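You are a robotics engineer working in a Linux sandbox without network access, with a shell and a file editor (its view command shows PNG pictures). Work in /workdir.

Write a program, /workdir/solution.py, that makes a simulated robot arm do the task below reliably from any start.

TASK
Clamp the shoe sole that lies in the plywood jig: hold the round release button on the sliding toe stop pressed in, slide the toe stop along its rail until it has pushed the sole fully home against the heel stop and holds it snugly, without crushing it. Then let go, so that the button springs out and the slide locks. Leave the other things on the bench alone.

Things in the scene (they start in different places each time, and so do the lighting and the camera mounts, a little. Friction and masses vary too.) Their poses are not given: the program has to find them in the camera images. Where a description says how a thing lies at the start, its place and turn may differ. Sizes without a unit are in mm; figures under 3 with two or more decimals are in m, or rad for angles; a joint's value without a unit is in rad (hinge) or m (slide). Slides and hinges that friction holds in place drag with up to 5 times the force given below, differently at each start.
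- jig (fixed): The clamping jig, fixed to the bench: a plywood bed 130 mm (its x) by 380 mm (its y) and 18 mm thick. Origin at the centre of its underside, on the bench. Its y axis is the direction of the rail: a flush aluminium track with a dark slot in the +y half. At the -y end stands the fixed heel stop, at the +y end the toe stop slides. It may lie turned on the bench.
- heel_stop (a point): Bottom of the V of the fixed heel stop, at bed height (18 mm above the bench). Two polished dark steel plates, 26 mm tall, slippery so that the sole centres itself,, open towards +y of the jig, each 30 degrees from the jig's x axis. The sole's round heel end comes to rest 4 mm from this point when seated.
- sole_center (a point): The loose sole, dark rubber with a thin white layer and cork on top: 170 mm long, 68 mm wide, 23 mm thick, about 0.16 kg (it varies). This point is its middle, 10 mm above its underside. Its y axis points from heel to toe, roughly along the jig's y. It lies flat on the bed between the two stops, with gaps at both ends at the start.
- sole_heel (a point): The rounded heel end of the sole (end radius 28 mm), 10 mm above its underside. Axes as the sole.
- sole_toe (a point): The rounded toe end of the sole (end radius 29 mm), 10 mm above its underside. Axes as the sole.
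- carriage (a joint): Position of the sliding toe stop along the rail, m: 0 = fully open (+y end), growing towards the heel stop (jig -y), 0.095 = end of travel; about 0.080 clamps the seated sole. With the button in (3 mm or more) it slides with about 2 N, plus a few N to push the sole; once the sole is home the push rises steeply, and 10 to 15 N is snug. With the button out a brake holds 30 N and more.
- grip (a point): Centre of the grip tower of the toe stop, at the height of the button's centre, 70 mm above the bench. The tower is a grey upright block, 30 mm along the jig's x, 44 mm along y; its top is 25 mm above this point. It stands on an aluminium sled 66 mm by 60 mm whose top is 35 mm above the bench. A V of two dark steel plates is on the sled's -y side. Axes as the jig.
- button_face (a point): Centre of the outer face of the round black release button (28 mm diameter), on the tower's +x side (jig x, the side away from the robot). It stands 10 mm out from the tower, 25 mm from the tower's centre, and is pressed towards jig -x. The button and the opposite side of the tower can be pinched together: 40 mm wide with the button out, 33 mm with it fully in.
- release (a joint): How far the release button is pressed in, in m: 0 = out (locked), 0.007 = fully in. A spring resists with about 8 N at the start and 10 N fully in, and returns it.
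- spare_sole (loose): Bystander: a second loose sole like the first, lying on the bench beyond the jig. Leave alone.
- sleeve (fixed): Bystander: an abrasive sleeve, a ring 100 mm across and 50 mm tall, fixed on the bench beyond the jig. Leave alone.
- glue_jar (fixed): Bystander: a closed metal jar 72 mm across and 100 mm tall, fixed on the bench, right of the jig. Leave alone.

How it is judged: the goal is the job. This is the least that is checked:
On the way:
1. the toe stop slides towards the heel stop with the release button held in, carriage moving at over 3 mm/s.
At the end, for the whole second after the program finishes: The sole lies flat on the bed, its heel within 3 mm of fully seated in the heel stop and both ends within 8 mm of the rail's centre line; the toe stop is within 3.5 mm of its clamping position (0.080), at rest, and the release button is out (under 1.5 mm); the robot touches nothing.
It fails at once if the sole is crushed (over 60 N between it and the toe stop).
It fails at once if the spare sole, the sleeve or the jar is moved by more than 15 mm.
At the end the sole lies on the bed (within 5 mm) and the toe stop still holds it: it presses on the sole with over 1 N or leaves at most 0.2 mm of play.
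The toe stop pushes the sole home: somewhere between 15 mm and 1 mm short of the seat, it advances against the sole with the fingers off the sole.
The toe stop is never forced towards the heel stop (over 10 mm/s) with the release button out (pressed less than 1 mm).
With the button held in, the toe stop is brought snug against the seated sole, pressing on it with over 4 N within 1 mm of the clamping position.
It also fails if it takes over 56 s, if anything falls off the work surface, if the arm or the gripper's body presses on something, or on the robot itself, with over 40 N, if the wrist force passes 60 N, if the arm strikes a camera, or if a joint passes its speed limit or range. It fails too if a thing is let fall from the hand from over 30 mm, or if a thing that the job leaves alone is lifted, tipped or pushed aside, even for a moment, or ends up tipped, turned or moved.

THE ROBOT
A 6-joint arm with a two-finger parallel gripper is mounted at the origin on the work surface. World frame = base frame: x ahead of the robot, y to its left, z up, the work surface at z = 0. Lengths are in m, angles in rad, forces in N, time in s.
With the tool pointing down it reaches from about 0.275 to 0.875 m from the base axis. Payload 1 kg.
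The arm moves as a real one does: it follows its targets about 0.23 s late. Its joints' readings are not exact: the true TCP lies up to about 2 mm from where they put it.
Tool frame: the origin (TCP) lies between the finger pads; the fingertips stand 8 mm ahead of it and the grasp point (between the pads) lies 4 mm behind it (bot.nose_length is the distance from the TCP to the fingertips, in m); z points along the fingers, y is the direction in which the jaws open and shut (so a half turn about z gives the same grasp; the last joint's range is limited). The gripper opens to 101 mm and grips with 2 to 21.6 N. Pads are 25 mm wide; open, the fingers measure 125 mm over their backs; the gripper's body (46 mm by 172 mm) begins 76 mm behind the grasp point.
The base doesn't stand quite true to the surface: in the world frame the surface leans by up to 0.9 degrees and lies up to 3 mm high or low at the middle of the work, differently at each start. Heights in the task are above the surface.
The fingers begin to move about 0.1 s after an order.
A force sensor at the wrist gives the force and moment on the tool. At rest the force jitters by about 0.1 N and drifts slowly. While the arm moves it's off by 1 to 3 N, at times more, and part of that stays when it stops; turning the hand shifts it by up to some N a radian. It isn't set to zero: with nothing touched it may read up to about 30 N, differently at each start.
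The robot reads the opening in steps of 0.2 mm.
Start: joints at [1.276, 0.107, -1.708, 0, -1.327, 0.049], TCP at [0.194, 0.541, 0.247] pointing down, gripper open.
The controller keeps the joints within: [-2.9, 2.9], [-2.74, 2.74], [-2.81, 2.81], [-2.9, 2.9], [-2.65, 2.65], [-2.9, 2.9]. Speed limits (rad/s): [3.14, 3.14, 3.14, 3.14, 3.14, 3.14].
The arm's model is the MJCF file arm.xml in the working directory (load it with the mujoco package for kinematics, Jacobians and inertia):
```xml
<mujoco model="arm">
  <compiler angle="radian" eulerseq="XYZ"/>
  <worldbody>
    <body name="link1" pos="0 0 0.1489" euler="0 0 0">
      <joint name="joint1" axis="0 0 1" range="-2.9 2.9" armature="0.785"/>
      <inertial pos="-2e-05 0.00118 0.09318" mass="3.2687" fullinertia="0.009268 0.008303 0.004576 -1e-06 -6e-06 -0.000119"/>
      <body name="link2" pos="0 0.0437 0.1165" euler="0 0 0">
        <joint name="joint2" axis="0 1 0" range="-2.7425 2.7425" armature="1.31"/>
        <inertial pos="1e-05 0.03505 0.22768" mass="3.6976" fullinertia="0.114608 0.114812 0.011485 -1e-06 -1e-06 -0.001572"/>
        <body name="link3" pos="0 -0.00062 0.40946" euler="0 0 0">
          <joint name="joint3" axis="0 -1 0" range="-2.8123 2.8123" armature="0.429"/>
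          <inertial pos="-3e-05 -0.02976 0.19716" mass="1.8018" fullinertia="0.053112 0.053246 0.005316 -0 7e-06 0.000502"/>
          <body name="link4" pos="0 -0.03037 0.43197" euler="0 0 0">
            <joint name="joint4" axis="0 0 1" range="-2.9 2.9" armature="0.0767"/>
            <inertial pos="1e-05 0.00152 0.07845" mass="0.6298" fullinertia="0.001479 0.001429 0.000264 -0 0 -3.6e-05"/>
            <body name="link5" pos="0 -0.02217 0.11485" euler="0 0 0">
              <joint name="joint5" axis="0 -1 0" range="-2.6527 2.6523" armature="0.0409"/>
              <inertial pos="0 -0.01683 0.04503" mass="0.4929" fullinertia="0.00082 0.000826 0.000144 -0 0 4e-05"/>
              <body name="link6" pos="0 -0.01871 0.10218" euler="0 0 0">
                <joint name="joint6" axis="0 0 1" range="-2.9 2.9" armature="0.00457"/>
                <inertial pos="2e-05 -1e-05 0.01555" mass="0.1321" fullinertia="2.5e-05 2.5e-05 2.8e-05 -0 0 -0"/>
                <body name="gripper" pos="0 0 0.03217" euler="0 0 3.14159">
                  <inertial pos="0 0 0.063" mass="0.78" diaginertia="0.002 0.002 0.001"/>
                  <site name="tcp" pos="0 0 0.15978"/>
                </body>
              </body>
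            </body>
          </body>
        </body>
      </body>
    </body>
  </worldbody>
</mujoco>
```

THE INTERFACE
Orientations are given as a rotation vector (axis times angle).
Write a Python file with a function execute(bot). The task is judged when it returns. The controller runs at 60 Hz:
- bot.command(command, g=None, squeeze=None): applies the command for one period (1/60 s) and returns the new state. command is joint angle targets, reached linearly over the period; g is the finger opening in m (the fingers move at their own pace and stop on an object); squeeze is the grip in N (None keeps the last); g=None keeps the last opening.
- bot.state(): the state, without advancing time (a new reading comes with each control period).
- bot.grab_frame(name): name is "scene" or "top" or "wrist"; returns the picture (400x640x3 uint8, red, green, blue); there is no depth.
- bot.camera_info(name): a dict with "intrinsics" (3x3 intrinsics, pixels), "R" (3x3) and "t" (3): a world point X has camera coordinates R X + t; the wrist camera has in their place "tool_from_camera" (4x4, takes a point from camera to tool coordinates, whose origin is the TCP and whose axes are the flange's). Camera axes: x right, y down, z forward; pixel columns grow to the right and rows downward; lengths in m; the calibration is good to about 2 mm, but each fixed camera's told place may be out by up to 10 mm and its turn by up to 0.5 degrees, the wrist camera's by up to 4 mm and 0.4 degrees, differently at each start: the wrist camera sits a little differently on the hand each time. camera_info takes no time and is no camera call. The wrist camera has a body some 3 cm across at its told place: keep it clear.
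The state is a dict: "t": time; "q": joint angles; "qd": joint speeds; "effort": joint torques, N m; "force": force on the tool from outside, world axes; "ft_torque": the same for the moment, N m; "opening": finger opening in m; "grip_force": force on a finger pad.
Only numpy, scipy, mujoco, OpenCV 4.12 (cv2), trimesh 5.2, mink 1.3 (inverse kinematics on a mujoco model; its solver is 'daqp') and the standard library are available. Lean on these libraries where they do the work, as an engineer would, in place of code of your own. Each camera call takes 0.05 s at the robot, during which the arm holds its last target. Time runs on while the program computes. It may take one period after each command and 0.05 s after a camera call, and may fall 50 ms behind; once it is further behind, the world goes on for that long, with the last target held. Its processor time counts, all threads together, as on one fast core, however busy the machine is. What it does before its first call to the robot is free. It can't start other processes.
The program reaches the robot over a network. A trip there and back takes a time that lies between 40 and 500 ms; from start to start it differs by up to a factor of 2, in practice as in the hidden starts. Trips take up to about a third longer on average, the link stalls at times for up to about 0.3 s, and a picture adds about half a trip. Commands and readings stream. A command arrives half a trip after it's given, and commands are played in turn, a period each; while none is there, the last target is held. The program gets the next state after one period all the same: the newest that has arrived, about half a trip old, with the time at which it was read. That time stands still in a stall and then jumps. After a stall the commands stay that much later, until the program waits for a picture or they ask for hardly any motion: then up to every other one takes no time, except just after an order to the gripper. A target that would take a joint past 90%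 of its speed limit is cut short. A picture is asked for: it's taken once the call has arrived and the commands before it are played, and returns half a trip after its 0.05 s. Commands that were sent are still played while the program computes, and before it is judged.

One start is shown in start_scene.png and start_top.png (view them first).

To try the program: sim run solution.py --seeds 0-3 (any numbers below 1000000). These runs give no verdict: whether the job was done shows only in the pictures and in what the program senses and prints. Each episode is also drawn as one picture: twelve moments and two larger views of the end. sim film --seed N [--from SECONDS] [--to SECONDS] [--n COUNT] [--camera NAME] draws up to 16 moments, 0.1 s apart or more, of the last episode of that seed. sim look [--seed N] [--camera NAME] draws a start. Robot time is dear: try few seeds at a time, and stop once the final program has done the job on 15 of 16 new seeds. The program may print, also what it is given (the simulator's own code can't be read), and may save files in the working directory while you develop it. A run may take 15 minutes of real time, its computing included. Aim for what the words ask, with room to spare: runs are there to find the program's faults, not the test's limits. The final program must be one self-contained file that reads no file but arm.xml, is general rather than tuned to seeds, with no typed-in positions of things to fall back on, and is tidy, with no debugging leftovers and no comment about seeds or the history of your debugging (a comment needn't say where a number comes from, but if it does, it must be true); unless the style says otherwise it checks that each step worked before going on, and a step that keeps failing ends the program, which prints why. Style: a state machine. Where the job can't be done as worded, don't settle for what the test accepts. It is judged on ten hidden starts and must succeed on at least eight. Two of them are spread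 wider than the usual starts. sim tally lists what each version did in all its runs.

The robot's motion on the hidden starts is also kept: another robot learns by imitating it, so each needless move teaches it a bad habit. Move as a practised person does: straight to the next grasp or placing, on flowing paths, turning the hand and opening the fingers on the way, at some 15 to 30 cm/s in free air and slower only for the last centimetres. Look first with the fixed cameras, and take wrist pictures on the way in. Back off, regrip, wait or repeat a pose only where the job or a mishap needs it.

View /workdir/start_scene.png

View /workdir/start_top.png

```bash
cd /workdir; ls -la; sim --help; sim run --help; sim look --help; nproc
```

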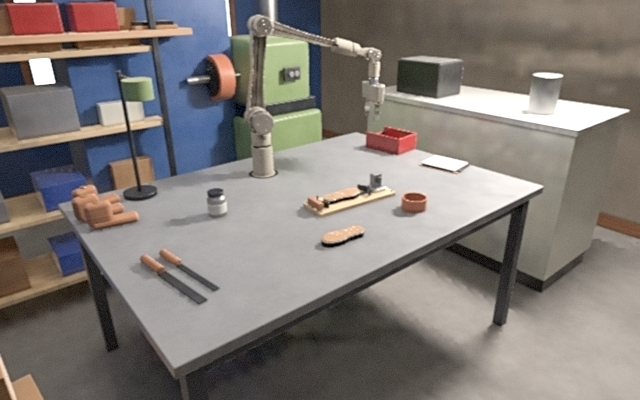

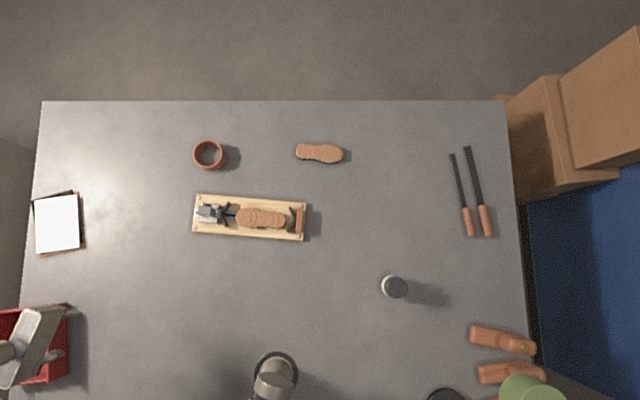

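```text
total 732
drwxr-xr-x  3 agent agent   4096 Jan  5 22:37 .
drwxr-xr-x 23 root  root    4096 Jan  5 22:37 ..
-rw-r--r--  1 agent agent   2086 Jan  1  1970 arm.xml
drwxr-xr-x  2 agent agent   4096 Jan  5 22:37 pics
-rw-r--r--  1 agent agent 368885 Jan  1  1970 start_scene.png
-rw-r--r--  1 agent agent 357586 Jan  1  1970 start_top.png
usage: sim [-h] {run,look,film,tally} ...

positional arguments:
  {run,look,film,tally}

options:
  -h, --help            show this help message and exit
usage: sim run [-h] [--seeds SEEDS] [--film] program

positional arguments:
  program

options:
  -h, --help     show this help message and exit
  --seeds SEEDS
  --film
usage: sim look [-h] [--seed SEED] [--camera CAMERA]

options:
  -h, --help       show this help message and exit
  --seed SEED
  --camera CAMERA
4
```

```bash
cd /workdir; mkdir -p dev; cat > dev/p0.py <<'E'
import numpy as np, pickle, time, os
def execute(bot):
    d={n:(bot.grab_frame(n),bot.camera_info(n)) for n in ('top','scene','wrist')}
    d['s']=bot.state()
    print(d['s'],bot.nose_length)
    for n in ('top','scene','wrist'): print(n,d[n][1])
    k=len([f for f in os.listdir('dev') if f.startswith('a_')])
    fn='dev/a_%d.pkl'%(int(d['top'][0].sum())%100000); print(fn)
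    pickle.dump(d,open(fn,'wb'))
E
sim run dev/p0.py --seeds 0-1; ls dev pics; for s in 2 3 4 5 6 7; do sim look --seed $s --camera top; done
```

```text
seed 0: ran (2.64 s)
  peaks (forces smoothed over 0.04 s; joint_speed as a share of its limit): {'wrist_N': 0.14, 'joint_speed': 0.0}
  printed:
    {'t': 1.2167, 'q': array([ 1.27602121,  0.10682268, -1.70763531,  0.00271176, -1.32752852,
            0.0489994 ]), 'qd': array([ 0.00143244, -0.00139543,  0.00036904,  0.00078981, -0.00042804,
           -0.00041194]), 'effort': array([-2.03822572e-02, -1.75218665e+01,  1.46324208e+01, -5.92791663e-01,
           -6.38334519e-02, -9.43992198e-03]), 'force': array([  5.49304147,  10.73375163, -17.99964224]), 'ft_torque': array([ 0.25583858, -0.33387908, -0.12991535]), 'grip_force': 0.0, 'opening': 0.100713} 0.008
    top {'intrinsics': array([[347.64434479,   0.        , 314.49941091],
           [  0.        , 347.64434479, 203.02144328],
           [  0.        ,   0.        ,   1.        ]]), 'R': array([[-0.01014605, -0.99992496, -0.0068647 ],
           [-0.98473169,  0.01118451, -0.17371933],
           [ 0.17378307,  0.00499732, -0.98477128]]), 't': array([-0.12017194,  0.56538612,  1.11866798])}
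    scene {'intrinsics': array([[453.92623907,   0.        , 317.03644542],
           [  0.        , 453.92623907, 200.43012502],
           [  0.        ,   0.        ,   1.        ]]), 'R': array([[ 0.63029724,  0.77628743,  0.01015959],
           [ 0.32363444, -0.25083107, -0.91232918],
           [-0.70568133,  0.57832656, -0.40933148]]), 't': array([-0.26113965, -0.13185427,  2.17727021])}
    wrist {'intrinsics': array([[322.54009711,   0.        , 317.90395592],
           [  0.        , 322.54009711, 195.77853872],
           [  0.        ,   0.        ,   1.        ]]), 'tool_from_camera': array([[-3.00226845e-05, -9.68636637e-01, -2.48481518e-01,
             6.64932231e-02],
           [ 9.99999674e-01, -2.29523725e-04,  7.73910333e-04,
             5.20343698e-03],
           [-8.06670306e-04, -2.48481413e-01,  9.68636328e-01,
            -1.39366253e-01],
           [ 0.00000000e+00,  0.00000000e+00,  0.00000000e+00,
             1.00000000e+00]])}
    dev/a_97364.pkl
seed 1: ran (2.23 s)
  peaks (forces smoothed over 0.04 s; joint_speed as a share of its limit): {'wrist_N': 0.4, 'joint_speed': 0.0}
  printed:
    {'t': 0.8333, 'q': array([ 1.27611876,  0.10667612, -1.72227816,  0.00283469, -1.32695744,
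            0.04900324]), 'qd': array([-6.81877364e-04, -3.15897578e-03,  2.49062734e-03, -4.07683939e-05,
            1.49374059e-03, -7.53474271e-04]), 'effort': array([-2.09178610e-01, -1.69783089e+01,  1.36468543e+01, -6.32192356e-01,
           -5.94454783e-02,  3.20849594e-03]), 'force': array([ 1.37573922, -9.97169567, -4.77215905]), 'ft_torque': array([-0.10774129,  0.05472194, -0.12188338]), 'grip_force': 0.0, 'opening': 0.100713} 0.008
    top {'intrinsics': array([[347.64434479,   0.        , 314.49941091],
           [  0.        , 347.64434479, 203.02144328],
           [  0.        ,   0.        ,   1.        ]]), 'R': array([[-0.019797  , -0.99978626, -0.00595979],
           [-0.98516162,  0.02052316, -0.17039772],
           [ 0.17048362,  0.002498  , -0.98535734]]), 't': array([-0.09471187,  0.55778255,  1.13889738])}
    scene {'intrinsics': array([[453.92623907,   0.        , 317.03644542],
           [  0.        , 453.92623907, 200.43012502],
           [  0.        ,   0.        ,   1.        ]]), 'R': array([[ 0.63644205,  0.77132251,  0.0017597 ],
           [ 0.30144849, -0.24663322, -0.9210325 ],
           [-0.7099791 ,  0.58671427, -0.38948176]]), 't': array([-0.2690454 , -0.13584338,  2.17601073])}
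    wrist {'intrinsics': array([[322.54009711,   0.        , 317.90395592],
           [  0.        , 322.54009711, 195.77853872],
           [  0.        ,   0.        ,   1.        ]]), 'tool_from_camera': array([[-3.00226845e-05, -9.68636637e-01, -2.48481518e-01,
             6.64933919e-02],
           [ 9.99999674e-01, -2.29523725e-04,  7.73910333e-04,
             5.20177319e-03],
           [-8.06670306e-04, -2.48481413e-01,  9.68636328e-01,
            -1.39363692e-01],
           [ 0.00000000e+00,  0.00000000e+00,  0.00000000e+00,
             1.00000000e+00]])}
    dev/a_31730.pkl
2 run
dev:
a_31730.pkl
a_97364.pkl
p0.py

pics:
picture: /workdir/pics/look_1.png
picture: /workdir/pics/look_2.png
picture: /workdir/pics/look_3.png
picture: /workdir/pics/look_4.png
picture: /workdir/pics/look_5.png
picture: /workdir/pics/look_6.png
```

```bash
cd /workdir; cat > dev/m.py <<'E'
import cv2,numpy as np
ims=[cv2.imread(f'pics/look_{i}.png') for i in range(1,7)]
print(ims[0].shape)
cv2.imwrite('dev/m.png',np.vstack([np.hstack(ims[i:i+2]) for i in (0,2,4)]))
a=cv2.imread('start_top.png')[170:265,175:327];b=cv2.imread('start_scene.png')[150:245,275:427]
cv2.imwrite('dev/z.png',np.vstack([cv2.resize(x,None,fx=7,fy=7,interpolation=cv2.INTER_CUBIC) for x in (a,b)]))
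E
python dev/m.py
```

View /workdir/dev/m.png

View /workdir/dev/z.png

```text
(400, 640, 3)
```

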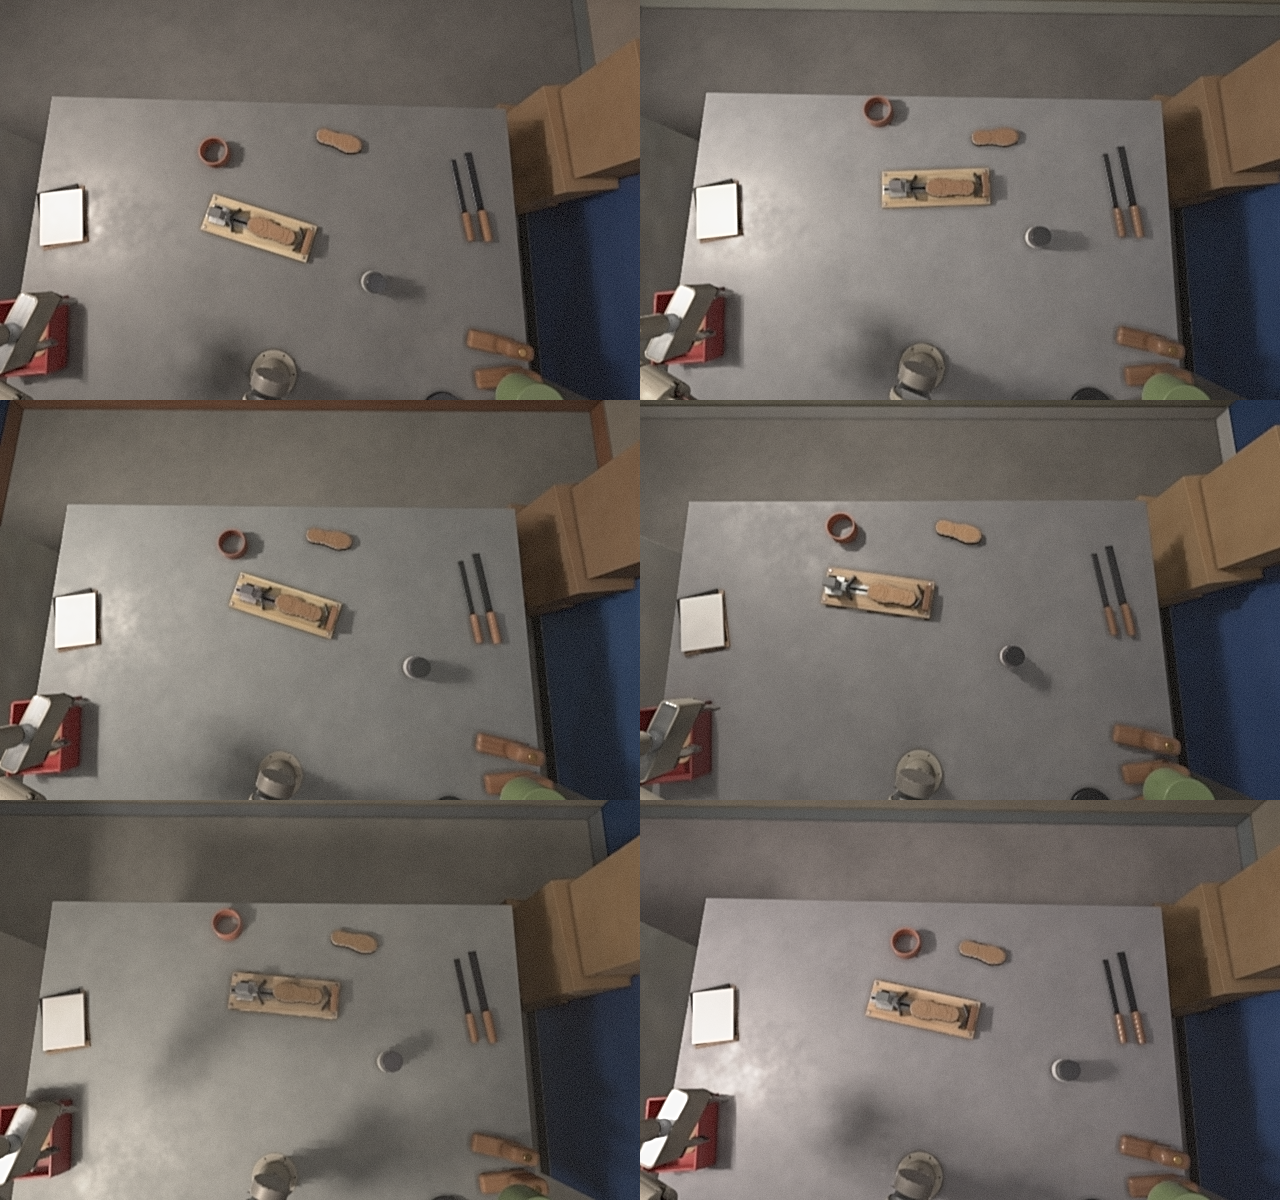

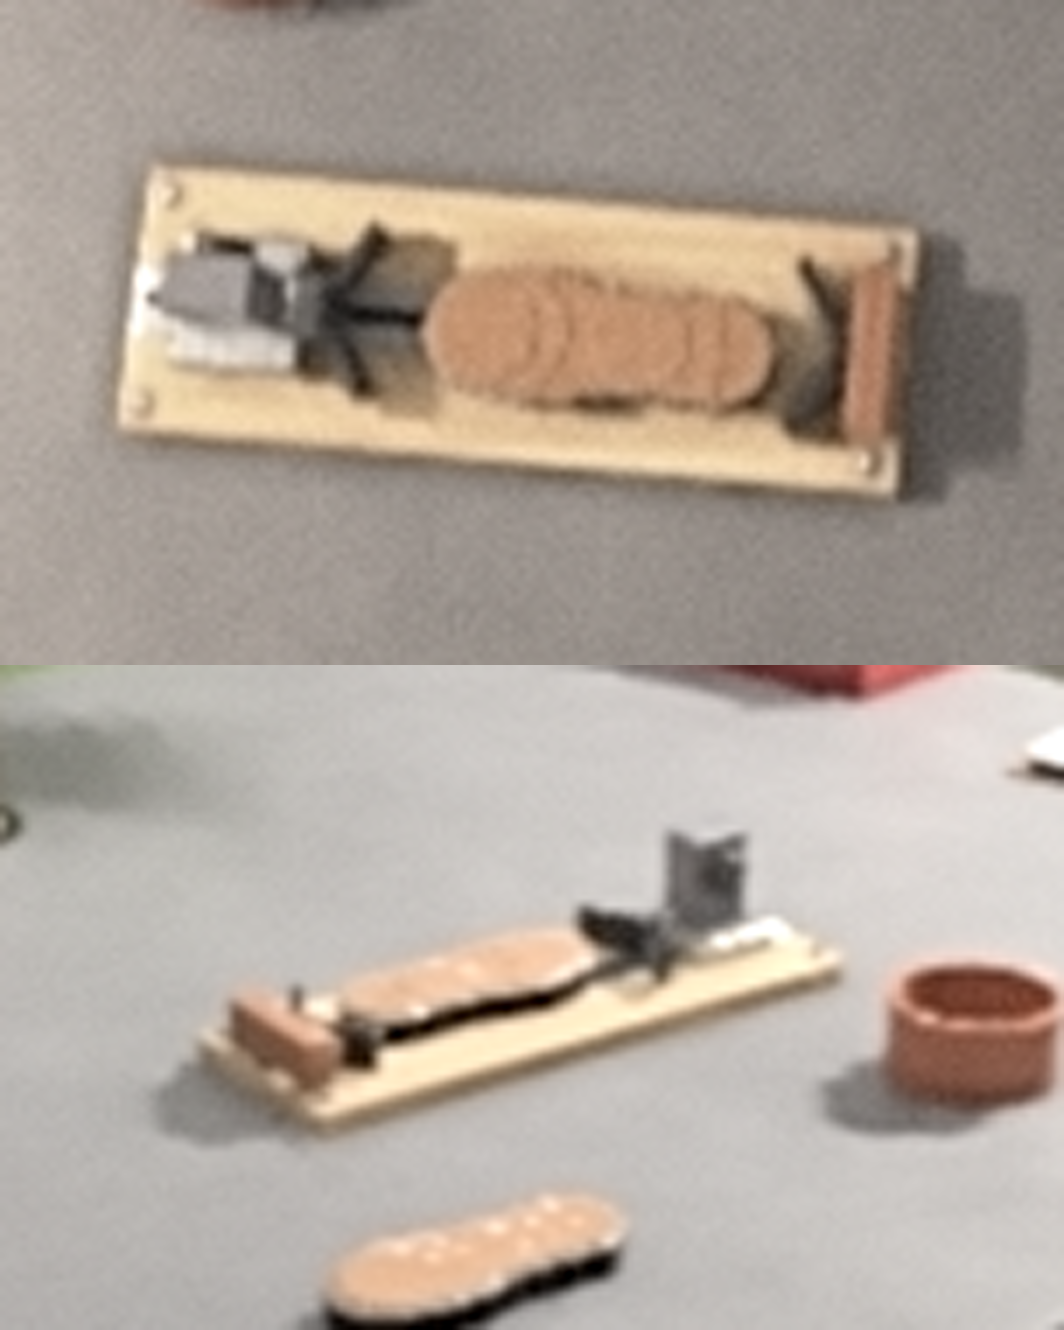

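```bash
cd /workdir; cat > dev/p1.py <<'E'
import numpy as np, pickle, cv2, mujoco
from scipy.spatial.transform import Rotation as Rot
m=mujoco.MjModel.from_xml_path('arm.xml');d=mujoco.MjData(m)
def fk(q):
    d.qpos[:]=q;mujoco.mj_kinematics(m,d);mujoco.mj_comPos(m,d)
    return d.site_xpos[0].copy(),d.site_xmat[0].reshape(3,3).copy()
def ik(p,R,q):
    q=q.copy();J=np.zeros((6,6))
    for i in range(50):
        a,B=fk(q);e=np.r_[p-a,Rot.from_matrix(R@B.T).as_rotvec()]
        if np.abs(e).max()<1e-6:break
        mujoco.mj_jacSite(m,d,J[:3],J[3:],0);s=np.linalg.solve(J,e);q+=s*min(1,.3/np.abs(s).max())
    return q
def back(c,uv,z):
    o=-c['R'].T@c['t'];r=np.c_[uv,np.ones(len(uv))]@np.linalg.inv(c['intrinsics']).T@c['R']
    return o+r*((z-o[2])/r[:,2:])
def find(im,c):
    f=cv2.GaussianBlur(im,(0,0),.7).astype(float)
    w=(f[...,0]-f[...,2])/(f[...,0]+f[...,2]+20)
    k=cv2.morphologyEx((w>.12).astype(np.uint8),cv2.MORPH_CLOSE,np.ones((5,5)))
    best=None
    for ct in cv2.findContours(k,cv2.RETR_EXTERNAL,cv2.CHAIN_APPROX_NONE)[0]:
        if len(ct)<60: continue
        P=back(c,ct[:,0],.018)[:,:2]*1000
        ce,(a,b),an=cv2.minAreaRect(P.astype(np.float32))
        if a>b:a,b,an=b,a,an+90
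        e=abs(a-130)+abs(b-380)
        if best is None or e<best[0]:best=(e,np.array(ce)/1000,np.radians((an+90)%180-90))
    return best
def execute(bot):
    D={n:(bot.grab_frame(n),bot.camera_info(n)) for n in ('top','scene')}
    e,c,yaw=find(*D['top']);print(e,c,yaw)
    q=bot.state()['q'];print(fk(q))
    ex=np.array([np.cos(yaw),np.sin(yaw),0]);ey=np.array([-ex[1],ex[0],0])
    R=np.c_[ey,ex,[0,0,-1]]
    D['w']=[];D['wi']=bot.camera_info('wrist');D['jig']=(c,yaw);L=[]
    for dy,z,T in((.20,.22,2),(.155,.17,.7),(.145,.125,.7)):
        q1=ik(np.r_[c,z]+ey*dy,R,q)
        for s in np.linspace(0,1,int(T*60)):
            qc=q+(q1-q)*s**3*(10-15*s+6*s*s);L.append((qc,bot.command(qc)))
        q=q1
        for i in range(40):L.append((q,bot.command(q)))
        im=bot.grab_frame('wrist');D['w'].append((im,bot.state()));print(L[-1][1]['t'],bot.state()['t'],bot.state()['q']-q)
    D['L']=L
    fn='dev/b_%d.pkl'%(int(D['top'][0].sum())%100000); print(fn)
    pickle.dump(D,open(fn,'wb'))
E
sim run dev/p1.py --seeds 0-2; cat > dev/m.py <<'E'
import cv2,numpy as np,glob,pickle
rows=[np.hstack([w[0] for w in pickle.load(open(f,'rb'))['w']]) for f in sorted(glob.glob('dev/b_*'))]
cv2.imwrite('dev/m.png',np.vstack(rows)[...,::-1])
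E
python dev/m.py
```

View /workdir/dev/m.png

```text
seed 0: ran (8.89 s)
  peaks (forces smoothed over 0.04 s; joint_speed as a share of its limit): {'wrist_N': 1.51, 'joint_speed': 0.29}
  printed:
    17.130569458007812 [ 0.57970367 -0.06950549] -0.3539719257590099
    (array([0.19302266, 0.54145516, 0.24635887]), array([[ 3.37654720e-01,  9.41266328e-01, -2.64378522e-03],
           [ 9.41269889e-01, -3.37654928e-01,  3.80632277e-04],
           [-5.34410761e-04, -2.61703770e-03, -9.99996433e-01]]))
    3.3667 3.825 [ 3.72099890e-04 -4.30503977e-05 -4.69914010e-05  8.59385632e-05
     -3.05115795e-05  1.47926679e-05]
    5.2083 5.65 [ 1.44336455e-04 -2.43687562e-04  1.40927501e-04  9.85940948e-06
      1.03378004e-05  1.88100239e-06]
    7.0167 7.475 [ 3.17277900e-05 -6.65255900e-05  7.18272607e-05 -7.45528425e-05
      1.77755649e-06  2.40534442e-07]
    dev/b_97364.pkl
seed 1: ran (8.26 s)
  peaks (forces smoothed over 0.04 s; joint_speed as a share of its limit): {'wrist_N': 0.73, 'joint_speed': 0.4}
  printed:
    20.650955200195312 [0.4737597  0.01412941] 0.312968998799282
    (array([0.19109992, 0.53557528, 0.23859026]), array([[ 0.33753539,  0.94128734, -0.00692772],
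           [ 0.94119822, -0.3376    , -0.01312057],
           [-0.01468902, -0.00209171, -0.99988992]]))
    3.2083 3.5 [ 2.20654904e-04 -3.26271142e-04  2.36893759e-05  6.29642498e-05
      1.48214506e-05  3.13337444e-05]
    4.8583 5.1667 [ 2.33060079e-04 -1.19994282e-04  1.49082545e-04 -9.14666264e-05
     -1.69484782e-05  1.59743850e-05]
    6.5333 6.875 [ 4.72060349e-05 -1.16802941e-04  8.97384391e-05  1.56096620e-05
     -8.32168968e-06  1.62111046e-06]
    dev/b_31730.pkl
seed 2: ran (8.67 s)
  peaks (forces smoothed over 0.04 s; joint_speed as a share of its limit): {'wrist_N': 0.65, 'joint_speed': 0.24}
  printed:
    22.763595581054688 [0.48456262 0.06723601] -0.2859035256674021
    (array([0.19308531, 0.54143946, 0.24635812]), array([[ 3.37717108e-01,  9.41244129e-01, -2.57753337e-03],
           [ 9.41247516e-01, -3.37717296e-01,  3.75152266e-04],
           [-5.17367733e-04, -2.55279222e-03, -9.99996608e-01]]))
    3.35 3.7 [ 2.52207932e-04 -2.60058870e-05 -3.76149777e-06  1.56043552e-04
     -8.27926515e-06  8.19655780e-06]
    5.075 5.475 [ 1.20029563e-04 -6.21101367e-05  1.76203010e-04 -1.53753357e-04
      1.41925778e-05  5.81800037e-06]
    6.8167 7.2583 [ 2.93024934e-05 -7.10072572e-05  8.28481827e-05 -2.72860576e-05
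      5.54200239e-07  2.40799749e-06]
    dev/b_53684.pkl
seed 0 drawn, picture: /workdir/pics/film_5_0.png
seed 1 drawn, picture: /workdir/pics/film_5_1.png
seed 2 drawn, picture: /workdir/pics/film_5_2.png
3 run
```

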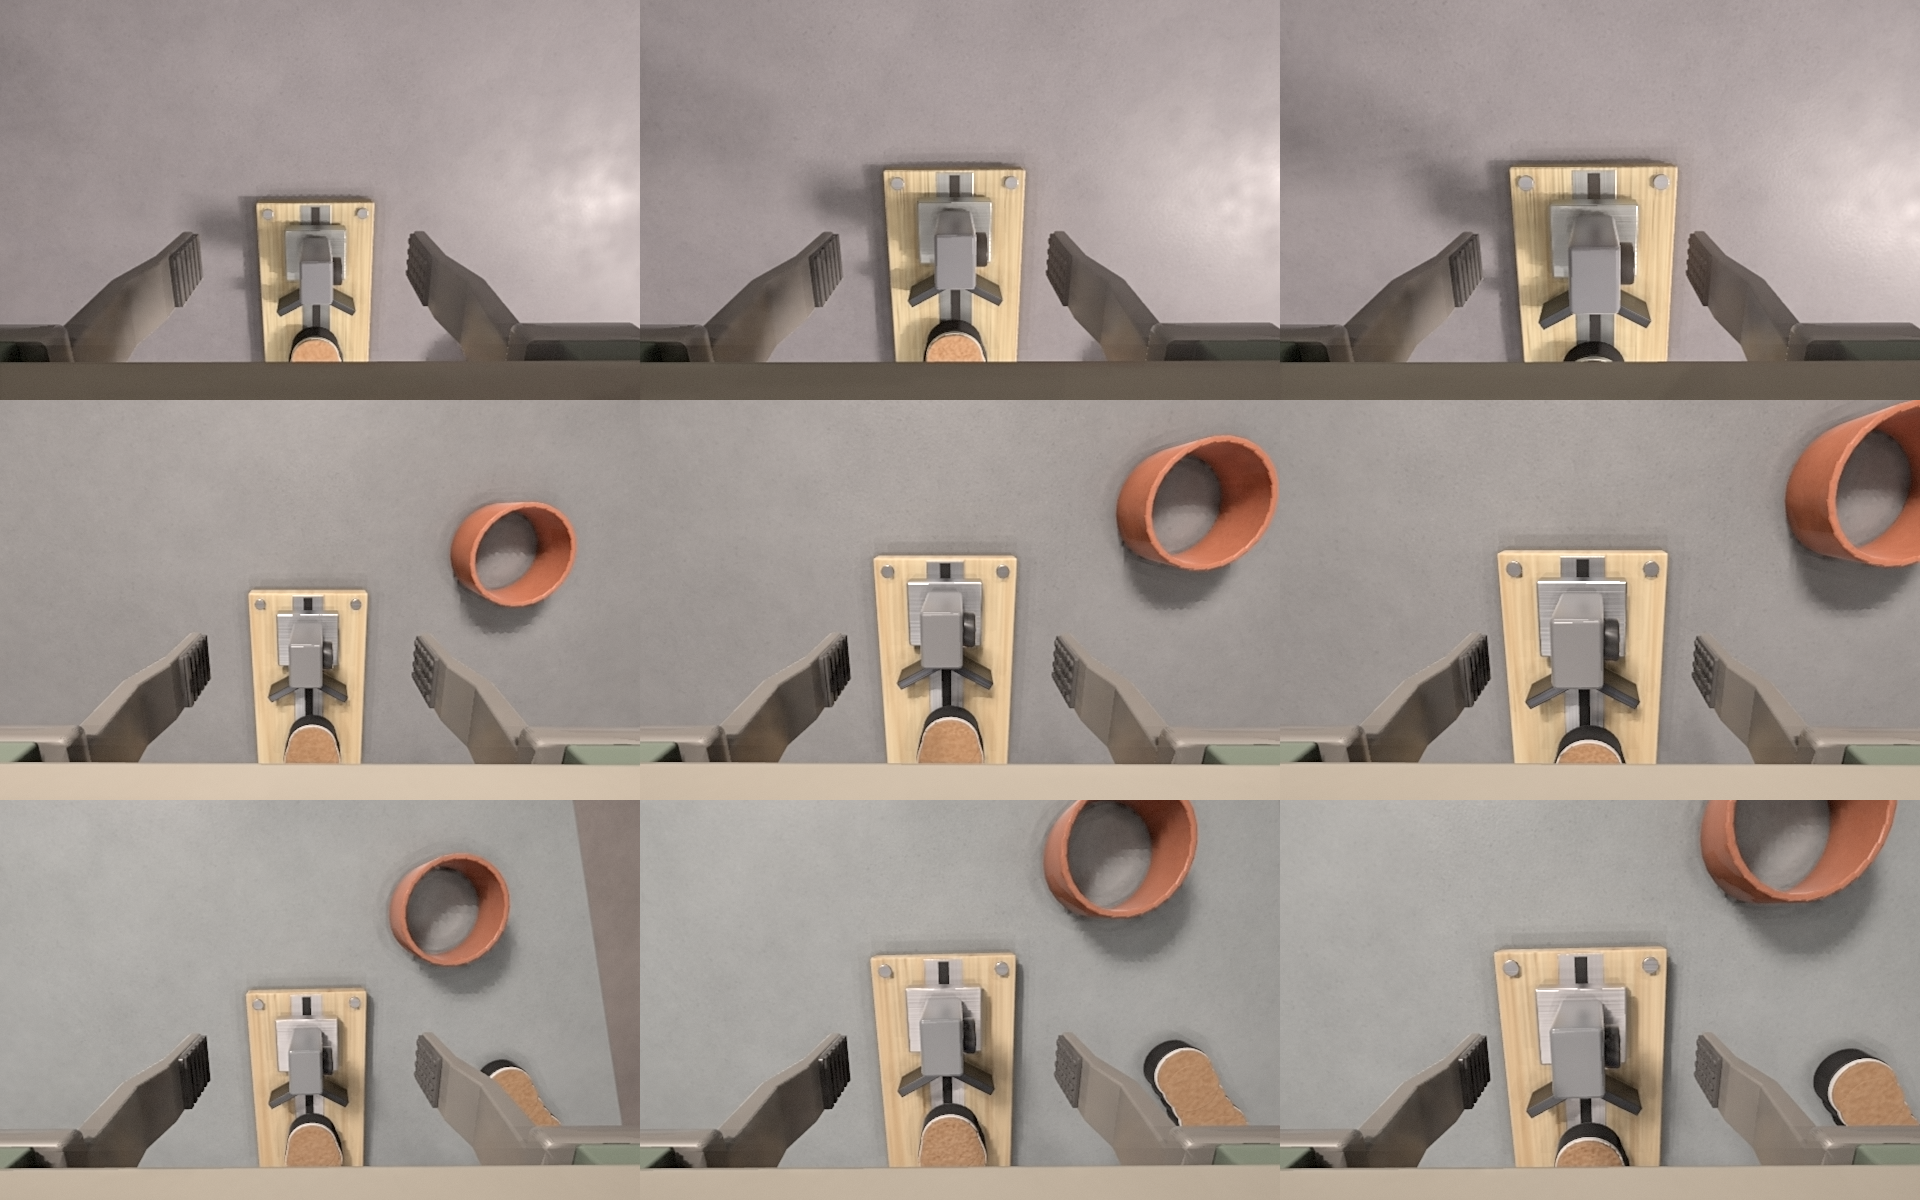

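```bash
cd /workdir; cat > dev/r.py <<'E'
import sys;sys.path.insert(0,'dev')
from p1 import *
import glob
out=[];fg=[]
for f in sorted(glob.glob('dev/b_*')):
    D=pickle.load(open(f,'rb'));c,yaw=D['jig'];im,s=D['w'][1]
    p,R=fk(s['q']);T=D['wi']['tool_from_camera'];Rc=R@T[:3,:3];o=p+R@T[:3,3];K=D['wi']['intrinsics']
    ex=np.array([np.cos(yaw),np.sin(yaw),0]);ey=np.array([-ex[1],ex[0],0])
    col=[]
    for z in(.018,.035,.095):
        X,Y=np.meshgrid(np.arange(-.08,.08,1/3000),np.arange(.21,.06,-1/3000))
        P=(np.r_[c,z]+X[...,None]*ex+Y[...,None]*ey-o)@Rc@K.T
        uv=(P[...,:2]/P[...,2:]).astype(np.float32)
        col.append(cv2.remap(im,uv,None,cv2.INTER_CUBIC))
    out.append(np.hstack(col));fg.append(cv2.resize(im[140:340,150:470],None,fx=3,fy=3,interpolation=cv2.INTER_CUBIC))
cv2.imwrite('dev/m.png',np.vstack(out)[...,::-1]);cv2.imwrite('dev/z.png',np.vstack(fg)[...,::-1])
L=D['L']
for i in range(0,165,6):print(i,L[i][1]['t'],(fk(L[i][0])[0]*1000).round(1),(fk(L[i][1]['q'])[0]*1000).round(1),L[i][1]['force'].round(1))
E
python dev/r.py
```

View /workdir/dev/m.png

View /workdir/dev/z.png

```text
0 0.775 [193.  541.5 246.4] [193.  541.5 246.4] [  5.2  10.6 -18. ]
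6 0.8667 [193.7 541.3 246.3] [193.  541.4 246.4] [  5.4  10.6 -18.2]
12 0.9417 [198.2 540.4 246.2] [193.  541.5 246.4] [  5.3  10.3 -17.9]
18 1.025 [209.2 537.9 245.9] [193.  541.5 246.4] [  5.9  10.8 -18.2]
24 1.1667 [228.2 533.2 245.3] [193.  541.4 246.4] [  5.5  10.8 -18.1]
30 1.275 [255.7 525.  244.5] [193.1 541.5 246.4] [  5.2  10.6 -17.8]
36 1.35 [291.1 512.3 243.3] [194.7 541.2 246.7] [  4.9  10.9 -18.4]
42 1.4417 [333.1 493.6 241.8] [199.9 540.3 247.1] [  4.7  10.4 -18. ]
48 1.5417 [379.5 468.2 239.9] [211.3 537.5 246.4] [  4.4  11.6 -18.1]
54 1.675 [427.6 435.6 237.7] [237.9 530.5 245.2] [  4.3  10.5 -17.9]
60 1.7333 [474.6 396.6 235.3] [253.7 525.8 244.7] [  5.4  12.  -18. ]
66 1.8333 [517.8 352.6 232.8] [286.9 514.2 243.5] [  4.6  11.6 -17.9]
72 1.975 [555.2 306.1 230.1] [344.7 488.2 241.2] [  4.9  10.3 -17.9]
78 2.075 [585.7 260.1 227.6] [389.5 462.4 239.1] [  7.1  10.3 -18.3]
84 2.1333 [609.1 217.5 225.3] [410.5 447.9 237.8] [  4.5  11.2 -17.2]
90 2.2583 [626.  181.2 223.4] [460.8 409.6 235.7] [  6.4  12.1 -16.6]
96 2.3583 [637.2 152.9 221.9] [501.7 370.6 233. ] [  4.8  12.  -18.3]
102 2.475 [644.1 133.5 220.8] [545.7 319.2 229.8] [  5.1  11.5 -18.1]
108 2.5333 [647.6 122.6 220.2] [564.8 293.  228.2] [  2.9  10.4 -17.5]
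114 2.6667 [648.9 118.6 220. ] [599.9 235.2 224.8] [  6.   10.5 -18.3]
120 2.7417 [649.  118.1 220. ] [614.5 206.2 223.1] [  6.6  11.7 -19.8]
126 2.8583 [649.  118.1 220. ] [630.7 168.9 220.9] [  5.9   9.6 -17.6]
132 2.9583 [649.  118.1 220. ] [639.4 145.7 219.6] [  5.5  10.3 -17.5]
138 3.0167 [649.  118.1 220. ] [642.7 136.  219. ] [  5.1   8.5 -17. ]
144 3.1667 [649.  118.1 220. ] [647.  123.6 219.2] [  5.1  10.6 -18.5]
150 3.2333 [649.  118.1 220. ] [647.9 121.6 219.7] [  5.6  10.4 -18.3]
156 3.3417 [649.  118.1 220. ] [648.5 120.2 220. ] [  5.4  10.7 -18. ]
162 3.875 [649.  118.  219.9] [649.  118.3 220. ] [  5.4  10.8 -18.1]
```

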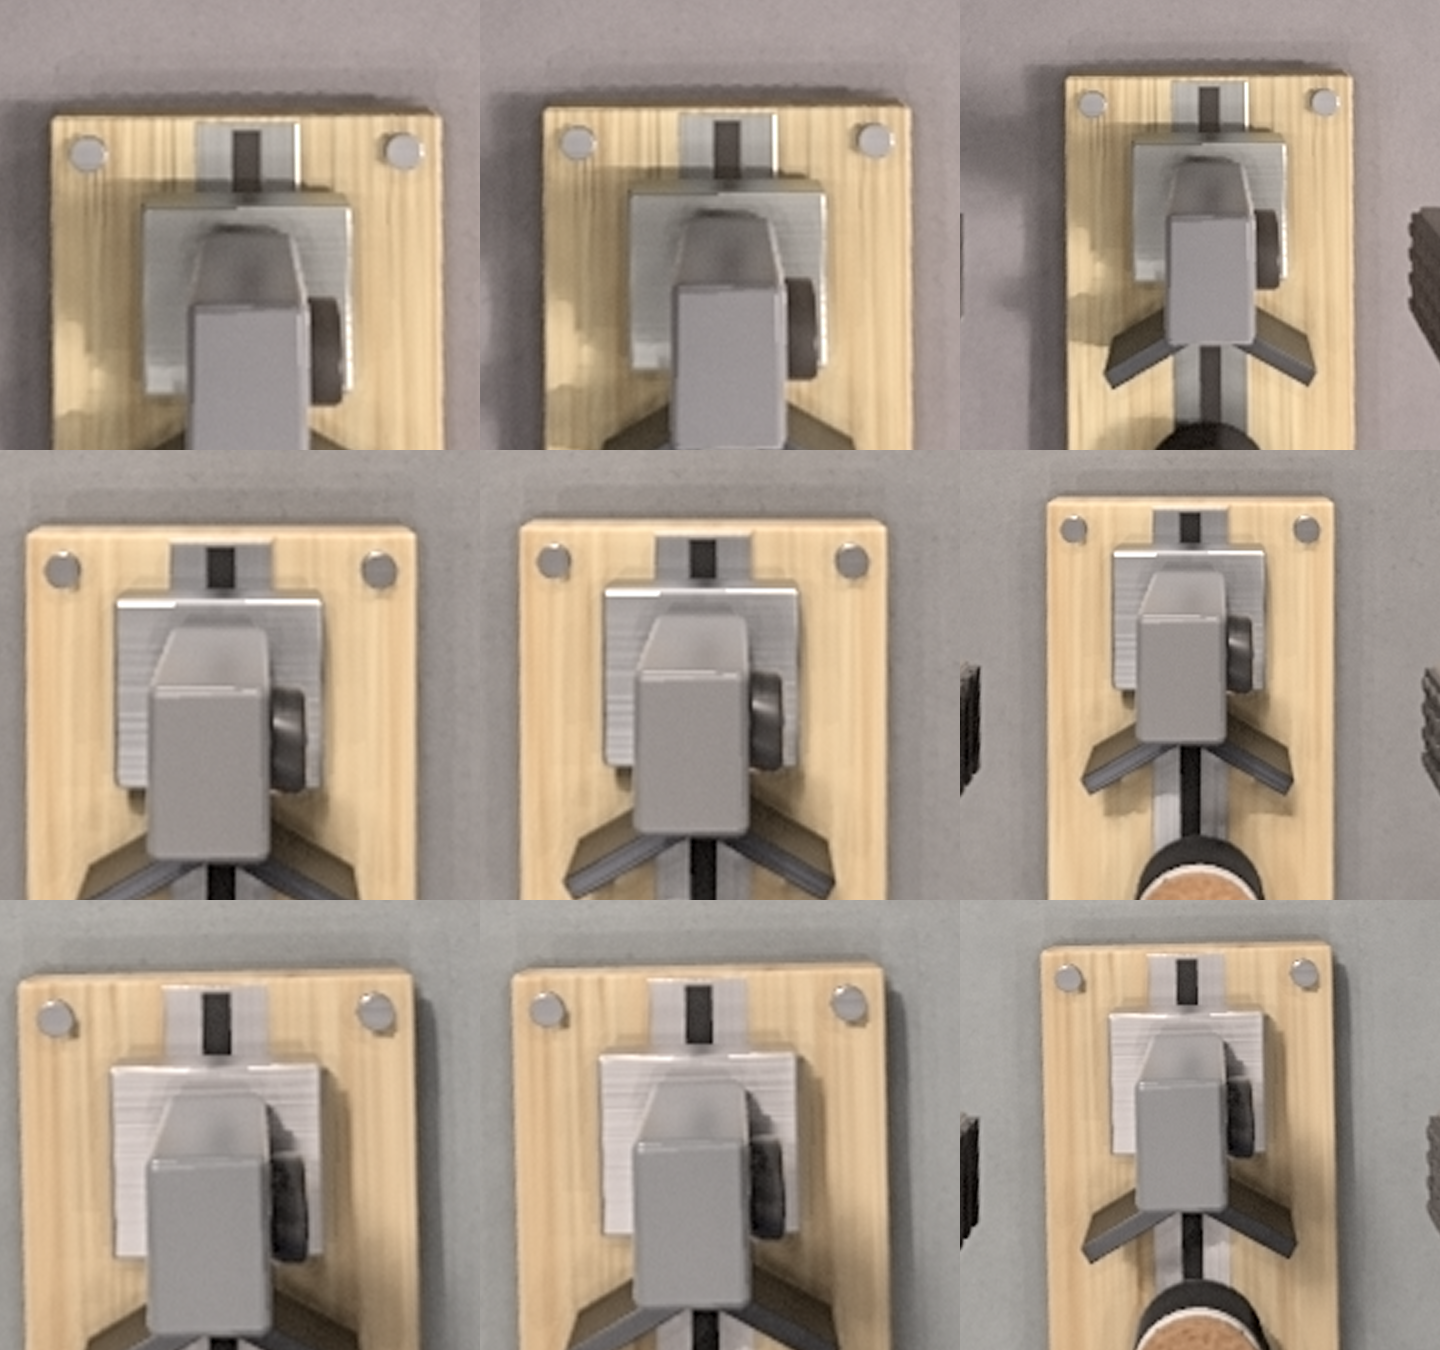

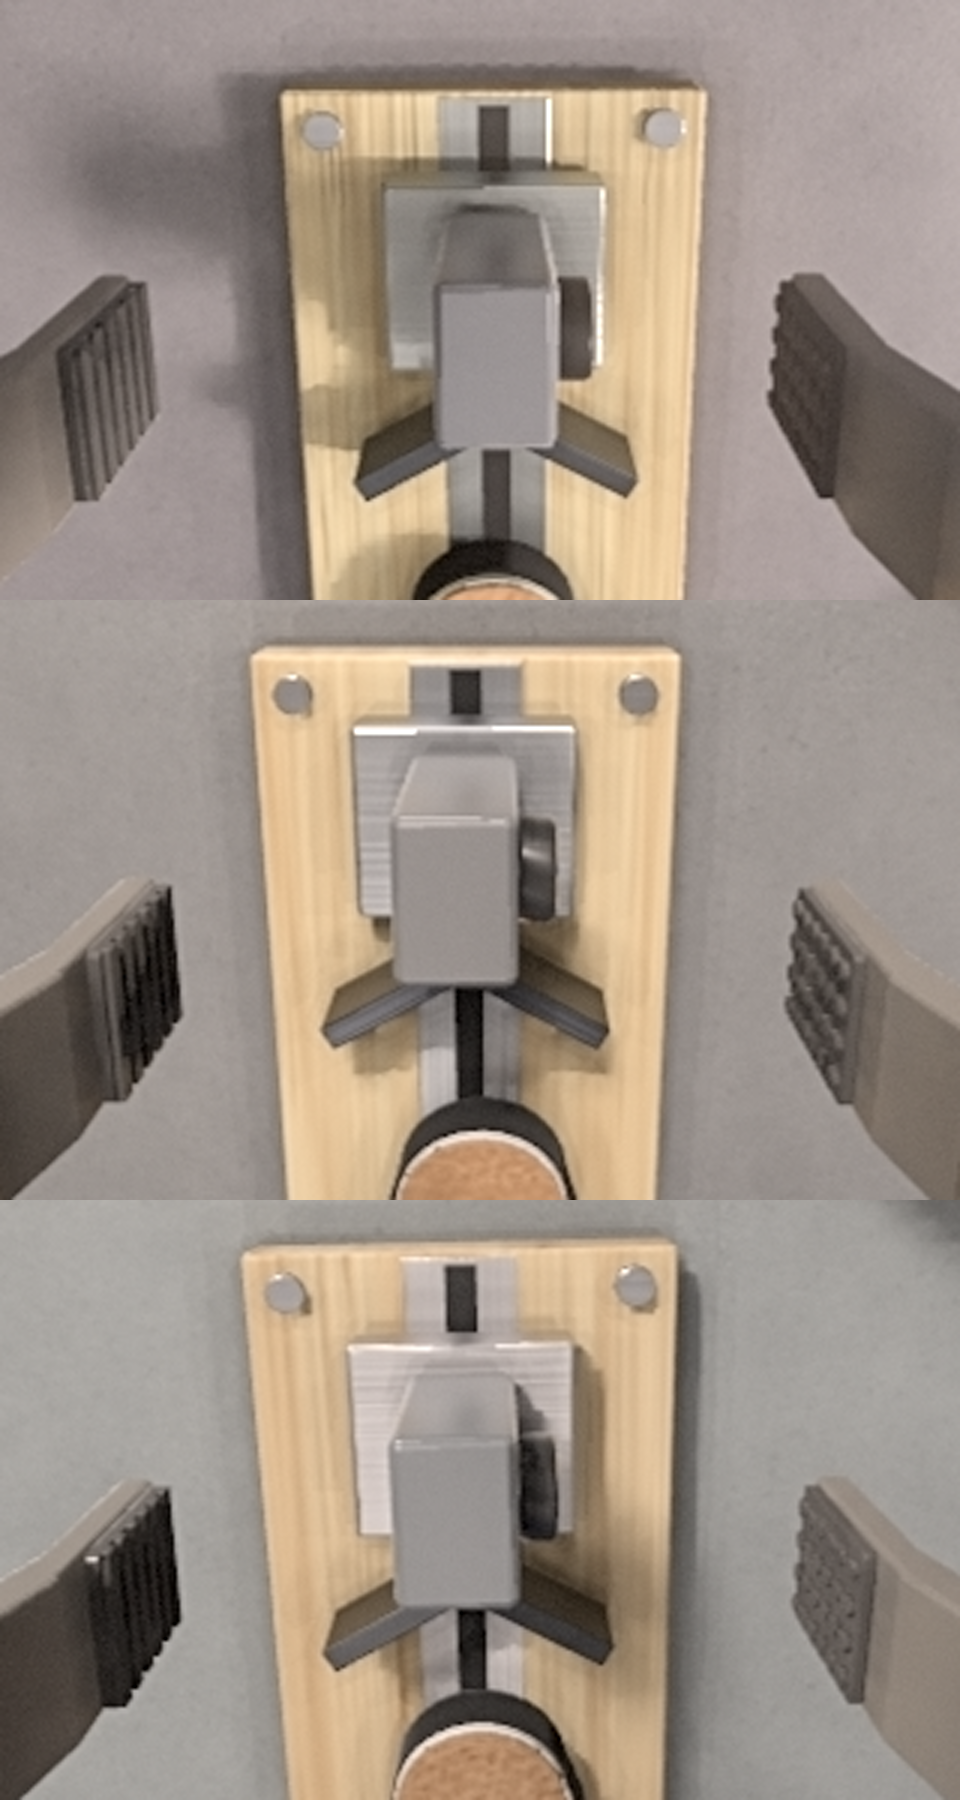

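```bash
cd /workdir; cat > dev/head.py <<'E'
"""Clamp the sole in the jig: pinch the release button, slide the toe stop snug, let go.

The top camera finds the jig, one wrist picture on the way in finds the toe stop, and the
wrist force tells when the sole is home. Lengths are in m, forces in N, times in s.
"""
from collections import deque, namedtuple

import cv2
import mujoco
import numpy as np
from scipy.ndimage import gaussian_filter1d, map_coordinates
from scipy.optimize import least_squares
from scipy.spatial.transform import Rotation, Slerp

DT = 1 / 60
UP = np.array([0.0, 0.0, 1.0])

# The jig's dimensions, in its own frame.
BED_HALF_X, BED_HALF_Y, BED_TOP = 0.065, 0.190, 0.018
SLED_HALF_Y, SLED_TOP = 0.030, 0.035
TOWER_HALF_X, BUTTON_Z = 0.015, 0.070
PINCH_IN, PINCH_OUT = 0.033, 0.040


class StepFailed(Exception):
    """A step's check did not pass; the message says why."""


class Frame(namedtuple("Frame", "origin axes")):
    """A rigid frame: its origin and its axes (as columns) in the parent frame."""

    def to_parent(self, points):
        return np.asarray(points) @ self.axes.T + self.origin

    def to_local(self, points):
        return (np.asarray(points) - self.origin) @ self.axes

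    def compose(self, child):
        return Frame(self.to_parent(child.origin), self.axes @ child.axes)


def flat_frame(x, y, yaw):
    return Frame(np.array([x, y, 0.0]), Rotation.from_euler("z", yaw).as_matrix())


def grid(xs, ys, z):
    """Points at height z, indexed [x, y]."""
    x, y = np.meshgrid(xs, ys, indexing="ij")
    return np.stack([x, y, np.full_like(x, z)], axis=-1)


# ---------------------------------------------------------------- vision

class View:
    """A picture that can be sampled at points in space."""

    def __init__(self, picture, intrinsics, camera):
        red, green, blue = cv2.split(picture.astype(np.float32))
        self.intrinsics, self.camera = intrinsics, camera
        self.grey = (red + green + blue) / 3
        # Yellowness over brightness: high on plywood, lit or shaded, and low on anything grey.
        self.wood = ((red + green) / 2 - blue) / (self.grey + 20)

    def sample(self, channel, points):
        rays = self.camera.to_local(points) @ self.intrinsics.T
        rows, columns = rays[..., 1] / rays[..., 2], rays[..., 0] / rays[..., 2]
        return map_coordinates(channel, [rows, columns], order=1, mode="nearest")


def find_jig(view):
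    """Rough jig frame: the best match of a bed-sized wooden rim within the arm's reach."""
    cell = 0.005
    xs, ys = np.arange(0.1, 1.0, cell), np.arange(-0.6, 0.6, cell)
    wood = view.sample(view.wood, grid(xs, ys, BED_TOP))
    wood = np.clip((wood - np.median(wood)) / 0.2, 0, 1)
    span = np.arange(-44, 45) * cell
    patch = grid(span, span, 0.0)
    matches = []
    for yaw in np.radians(np.arange(-75, 76, 2.5)):
        local = np.abs(flat_frame(0, 0, yaw).to_local(patch))
        outside = np.maximum(local[..., 0] - BED_HALF_X, local[..., 1] - BED_HALF_Y)
        rim, around = (outside > -0.015) & (outside <= 0), (outside > 0) & (outside < 0.015)
        score = cv2.filter2D(wood, -1, rim / rim.sum() - around / around.sum())
        i, j = np.unravel_index(score.argmax(), score.shape)
        matches.append((score[i, j], xs[i], ys[j], yaw))
    score, x, y, yaw = max(matches)
    if score < 0.4:
        raise StepFailed(f"no jig in the top picture (best match {score:.2f})")
    return flat_frame(x, y, yaw)


def fit_bed(view, jig):
    """Refine the jig frame from the two long edges and the toe end of the bed."""
    offsets = np.arange(-0.025, 0.025, 0.00025)
    along = np.linspace(0.06, BED_HALF_Y - 0.025, 30)
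    across = np.r_[np.linspace(-0.042, -0.028, 6), np.linspace(0.028, 0.042, 6)]

    def edge_points(nominal, outward):
        lines = nominal.reshape(-1, 1, 3) + np.outer(offsets, outward)
        wood = view.sample(view.wood, jig.to_parent(lines))
        # The running maximum from outside keeps only the outermost edge of the wood.
        wood = np.maximum.accumulate(wood[:, ::-1], axis=1)[:, ::-1]
        edge = gaussian_filter1d(wood, 5, order=1, axis=1).argmin(axis=1)
        clear = wood[:, 0] - wood[:, -1] > 0.12
        if clear.mean() < 0.5:
            raise StepFailed("an edge of the bed is missing in the wrist picture")
        return lines[clear, edge[clear]]

    near = edge_points(grid([-BED_HALF_X], along, BED_TOP), [-1, 0, 0])
    far = edge_points(grid([BED_HALF_X], along, BED_TOP), [1, 0, 0])
    end = edge_points(grid(across, [BED_HALF_Y], BED_TOP), [0, 1, 0])

    def misfit(guess):
        frame, half_width = flat_frame(*guess[:3]), guess[3]
        return np.r_[frame.to_local(near)[:, 0] + half_width,
                     frame.to_local(far)[:, 0] - half_width,
                     frame.to_local(end)[:, 1] - BED_HALF_Y] * 1000

    fit = least_squares(misfit, [0, 0, 0, BED_HALF_X], loss="soft_l1", f_scale=0.3)
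    if np.median(np.abs(fit.fun)) > 1 or abs(fit.x[3] - BED_HALF_X) > 0.005:
        raise StepFailed("the edges in the wrist picture do not fit the bed")
    return jig.compose(flat_frame(*fit.x[:3]))


def find_sled(view, jig):
    """Jig y of the toe stop: the sled-long grey stretch in the wood on both sides of the rail."""
    step = 0.0005
    ys = np.arange(-0.02, BED_HALF_Y, step)
    xs = np.r_[np.linspace(-0.030, -0.024, 7), np.linspace(0.024, 0.030, 7)]
    wood = view.sample(view.wood, jig.to_parent(grid(xs, ys, SLED_TOP))).mean(axis=0)
    distance = np.abs(np.arange(-76, 77) * step)
    sled = distance <= SLED_HALF_Y
    score = np.correlate(wood, ~sled / (~sled).sum() - sled / sled.sum(), "same")
    if score.max() < 0.1:
        raise StepFailed("no toe stop in the wrist picture")
    return ys[score.argmax()]


def camera_side_error(view, opening, nose_length):
    """How far along tool y the wrist camera sits from its told place.

    The view is in tool coordinates, where the dark fingertips lie evenly about y = 0.
    """
    step = 0.0002
    shifts = np.arange(-0.008, 0.008, step)
    edges = []
    for side in (-1, 1):
        tip = grid(np.linspace(-0.004, 0.004, 17), side * opening / 2 + shifts, nose_length)
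        shade = np.log(view.sample(view.grey, tip) + 10).mean(axis=0)
        edges.append(np.maximum(-side * gaussian_filter1d(shade, 2, order=1), 0))
    pairs = np.outer(*edges) * (np.abs(shifts[:, None] - shifts) < 0.005)
    if pairs.max() < 0.02 ** 2:
        return 0.0
    i, j = np.unravel_index(pairs.argmax(), pairs.shape)
    return -(shifts[i] + shifts[j]) / 2


# ---------------------------------------------------------------- motion

class Kinematics:
    def __init__(self):
        self.model = mujoco.MjModel.from_xml_path("arm.xml")
        self.data = mujoco.MjData(self.model)
        self.site = self.data.site("tcp")

    def tool(self, q):
        self.data.qpos[:] = q
        mujoco.mj_kinematics(self.model, self.data)
        return Frame(self.site.xpos.copy(), self.site.xmat.reshape(3, 3).copy())

    def joints(self, target, q):
        """Joint angles near q that put the tool at the target frame."""
        jacobian = np.zeros((6, 6))
        for _ in range(20):
            now = self.tool(q)
            turn = Rotation.from_matrix(target.axes @ now.axes.T).as_rotvec()
            error = np.r_[target.origin - now.origin, turn]
            if np.abs(error).max() < 1e-6:
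                if np.all(np.abs(q) < self.model.jnt_range[:, 1] - 0.05):
                    return q
                break
            mujoco.mj_comPos(self.model, self.data)
            mujoco.mj_jacSite(self.model, self.data, jacobian[:3], jacobian[3:], self.site.id)
            q = q + np.linalg.solve(jacobian, error)
        raise StepFailed("the pose is out of the arm's reach")
E
cat > dev/t.py <<'E'
import sys;sys.path.insert(0,'dev')
from head import *
import glob,pickle,time
k=Kinematics()
for f in sorted(glob.glob('dev/b_*')):
    D=pickle.load(open(f,'rb'));im,c=D['top'];t=time.process_time()
    j=find_jig(View(im,c['intrinsics'],Frame(-c['R'].T@c['t'],c['R'].T)));yw=lambda j:np.degrees(np.arctan2(j.axes[1,0],j.axes[0,0])).round(2)
    print(f,j.origin,yw(j),time.process_time()-t)
    for im,s in D['w']:
        t=time.process_time()
        T=D['wi']['tool_from_camera'];m=Frame(T[:3,3],T[:3,:3]);v=View(im,D['wi']['intrinsics'],m)
        e=camera_side_error(v,s['opening'],.008)
        v.camera=k.tool(s['q']).compose(Frame(m.origin+[0,e,0],m.axes))
        J=fit_bed(v,j);y=find_sled(v,J)
        print('  ',round(e*1000,1),(J.origin*1000).round(1),yw(J),round(y*1000,1),(J.to_parent([0,y,0])*1000).round(1),time.process_time()-t)
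for i in range(1,7):
    j=find_jig(View(cv2.imread(f'pics/look_{i}.png')[...,::-1],c['intrinsics'],Frame(-c['R'].T@c['t'],c['R'].T)));print(j.origin,yw(j))
E
python dev/t.py
```

```text
dev/b_31730.pkl [0.47  0.015 0.   ] 17.5 0.1559804170000001
   1.6 [483.2   1.2   0. ] 18.39 132.0 [441.6 126.5   0. ] 0.013830958999999865
   1.6 [4.83e+02 4.00e-01 0.00e+00] 18.38 132.5 [441.2 126.1   0. ] 0.009649269000000071
   1.6 [ 4.819e+02 -2.000e-01  0.000e+00] 18.28 132.0 [440.5 125.1   0. ] 0.009835455999999798
dev/b_53684.pkl [0.485 0.065 0.   ] -15.0 0.1561282020000001
   -1.9 [476.5  67.6   0. ] -16.48 136.5 [515.2 198.5   0. ] 0.00836591699999989
   -1.8 [475.7  65.6   0. ] -16.41 138.5 [514.9 198.5   0. ] 0.008334339000000135
   -1.9 [475.1  65.3   0. ] -16.57 139.0 [514.7 198.5   0. ] 0.007913913999999966
dev/b_97364.pkl [ 0.58 -0.07  0.  ] -20.0 0.16079484099999997
   -2.2 [573.1 -68.8   0. ] -19.31 129.5 [615.9  53.4   0. ] 0.008887692999999919
   -2.3 [572.4 -70.2   0. ] -19.24 132.0 [615.9  54.5   0. ] 0.008528721999999878
   -2.2 [572.9 -70.7   0. ] -19.1 132.0 [616.1  54.    0. ] 0.009842630999999935
[0.49  0.065 0.   ] -17.5
[ 0.625 -0.06   0.   ] 2.5
[ 0.565 -0.02   0.   ] -17.5
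[0.605 0.14  0.   ] -10.0
[ 0.6  -0.02  0.  ] -7.5
[ 0.55  -0.015  0.   ] -12.5
```

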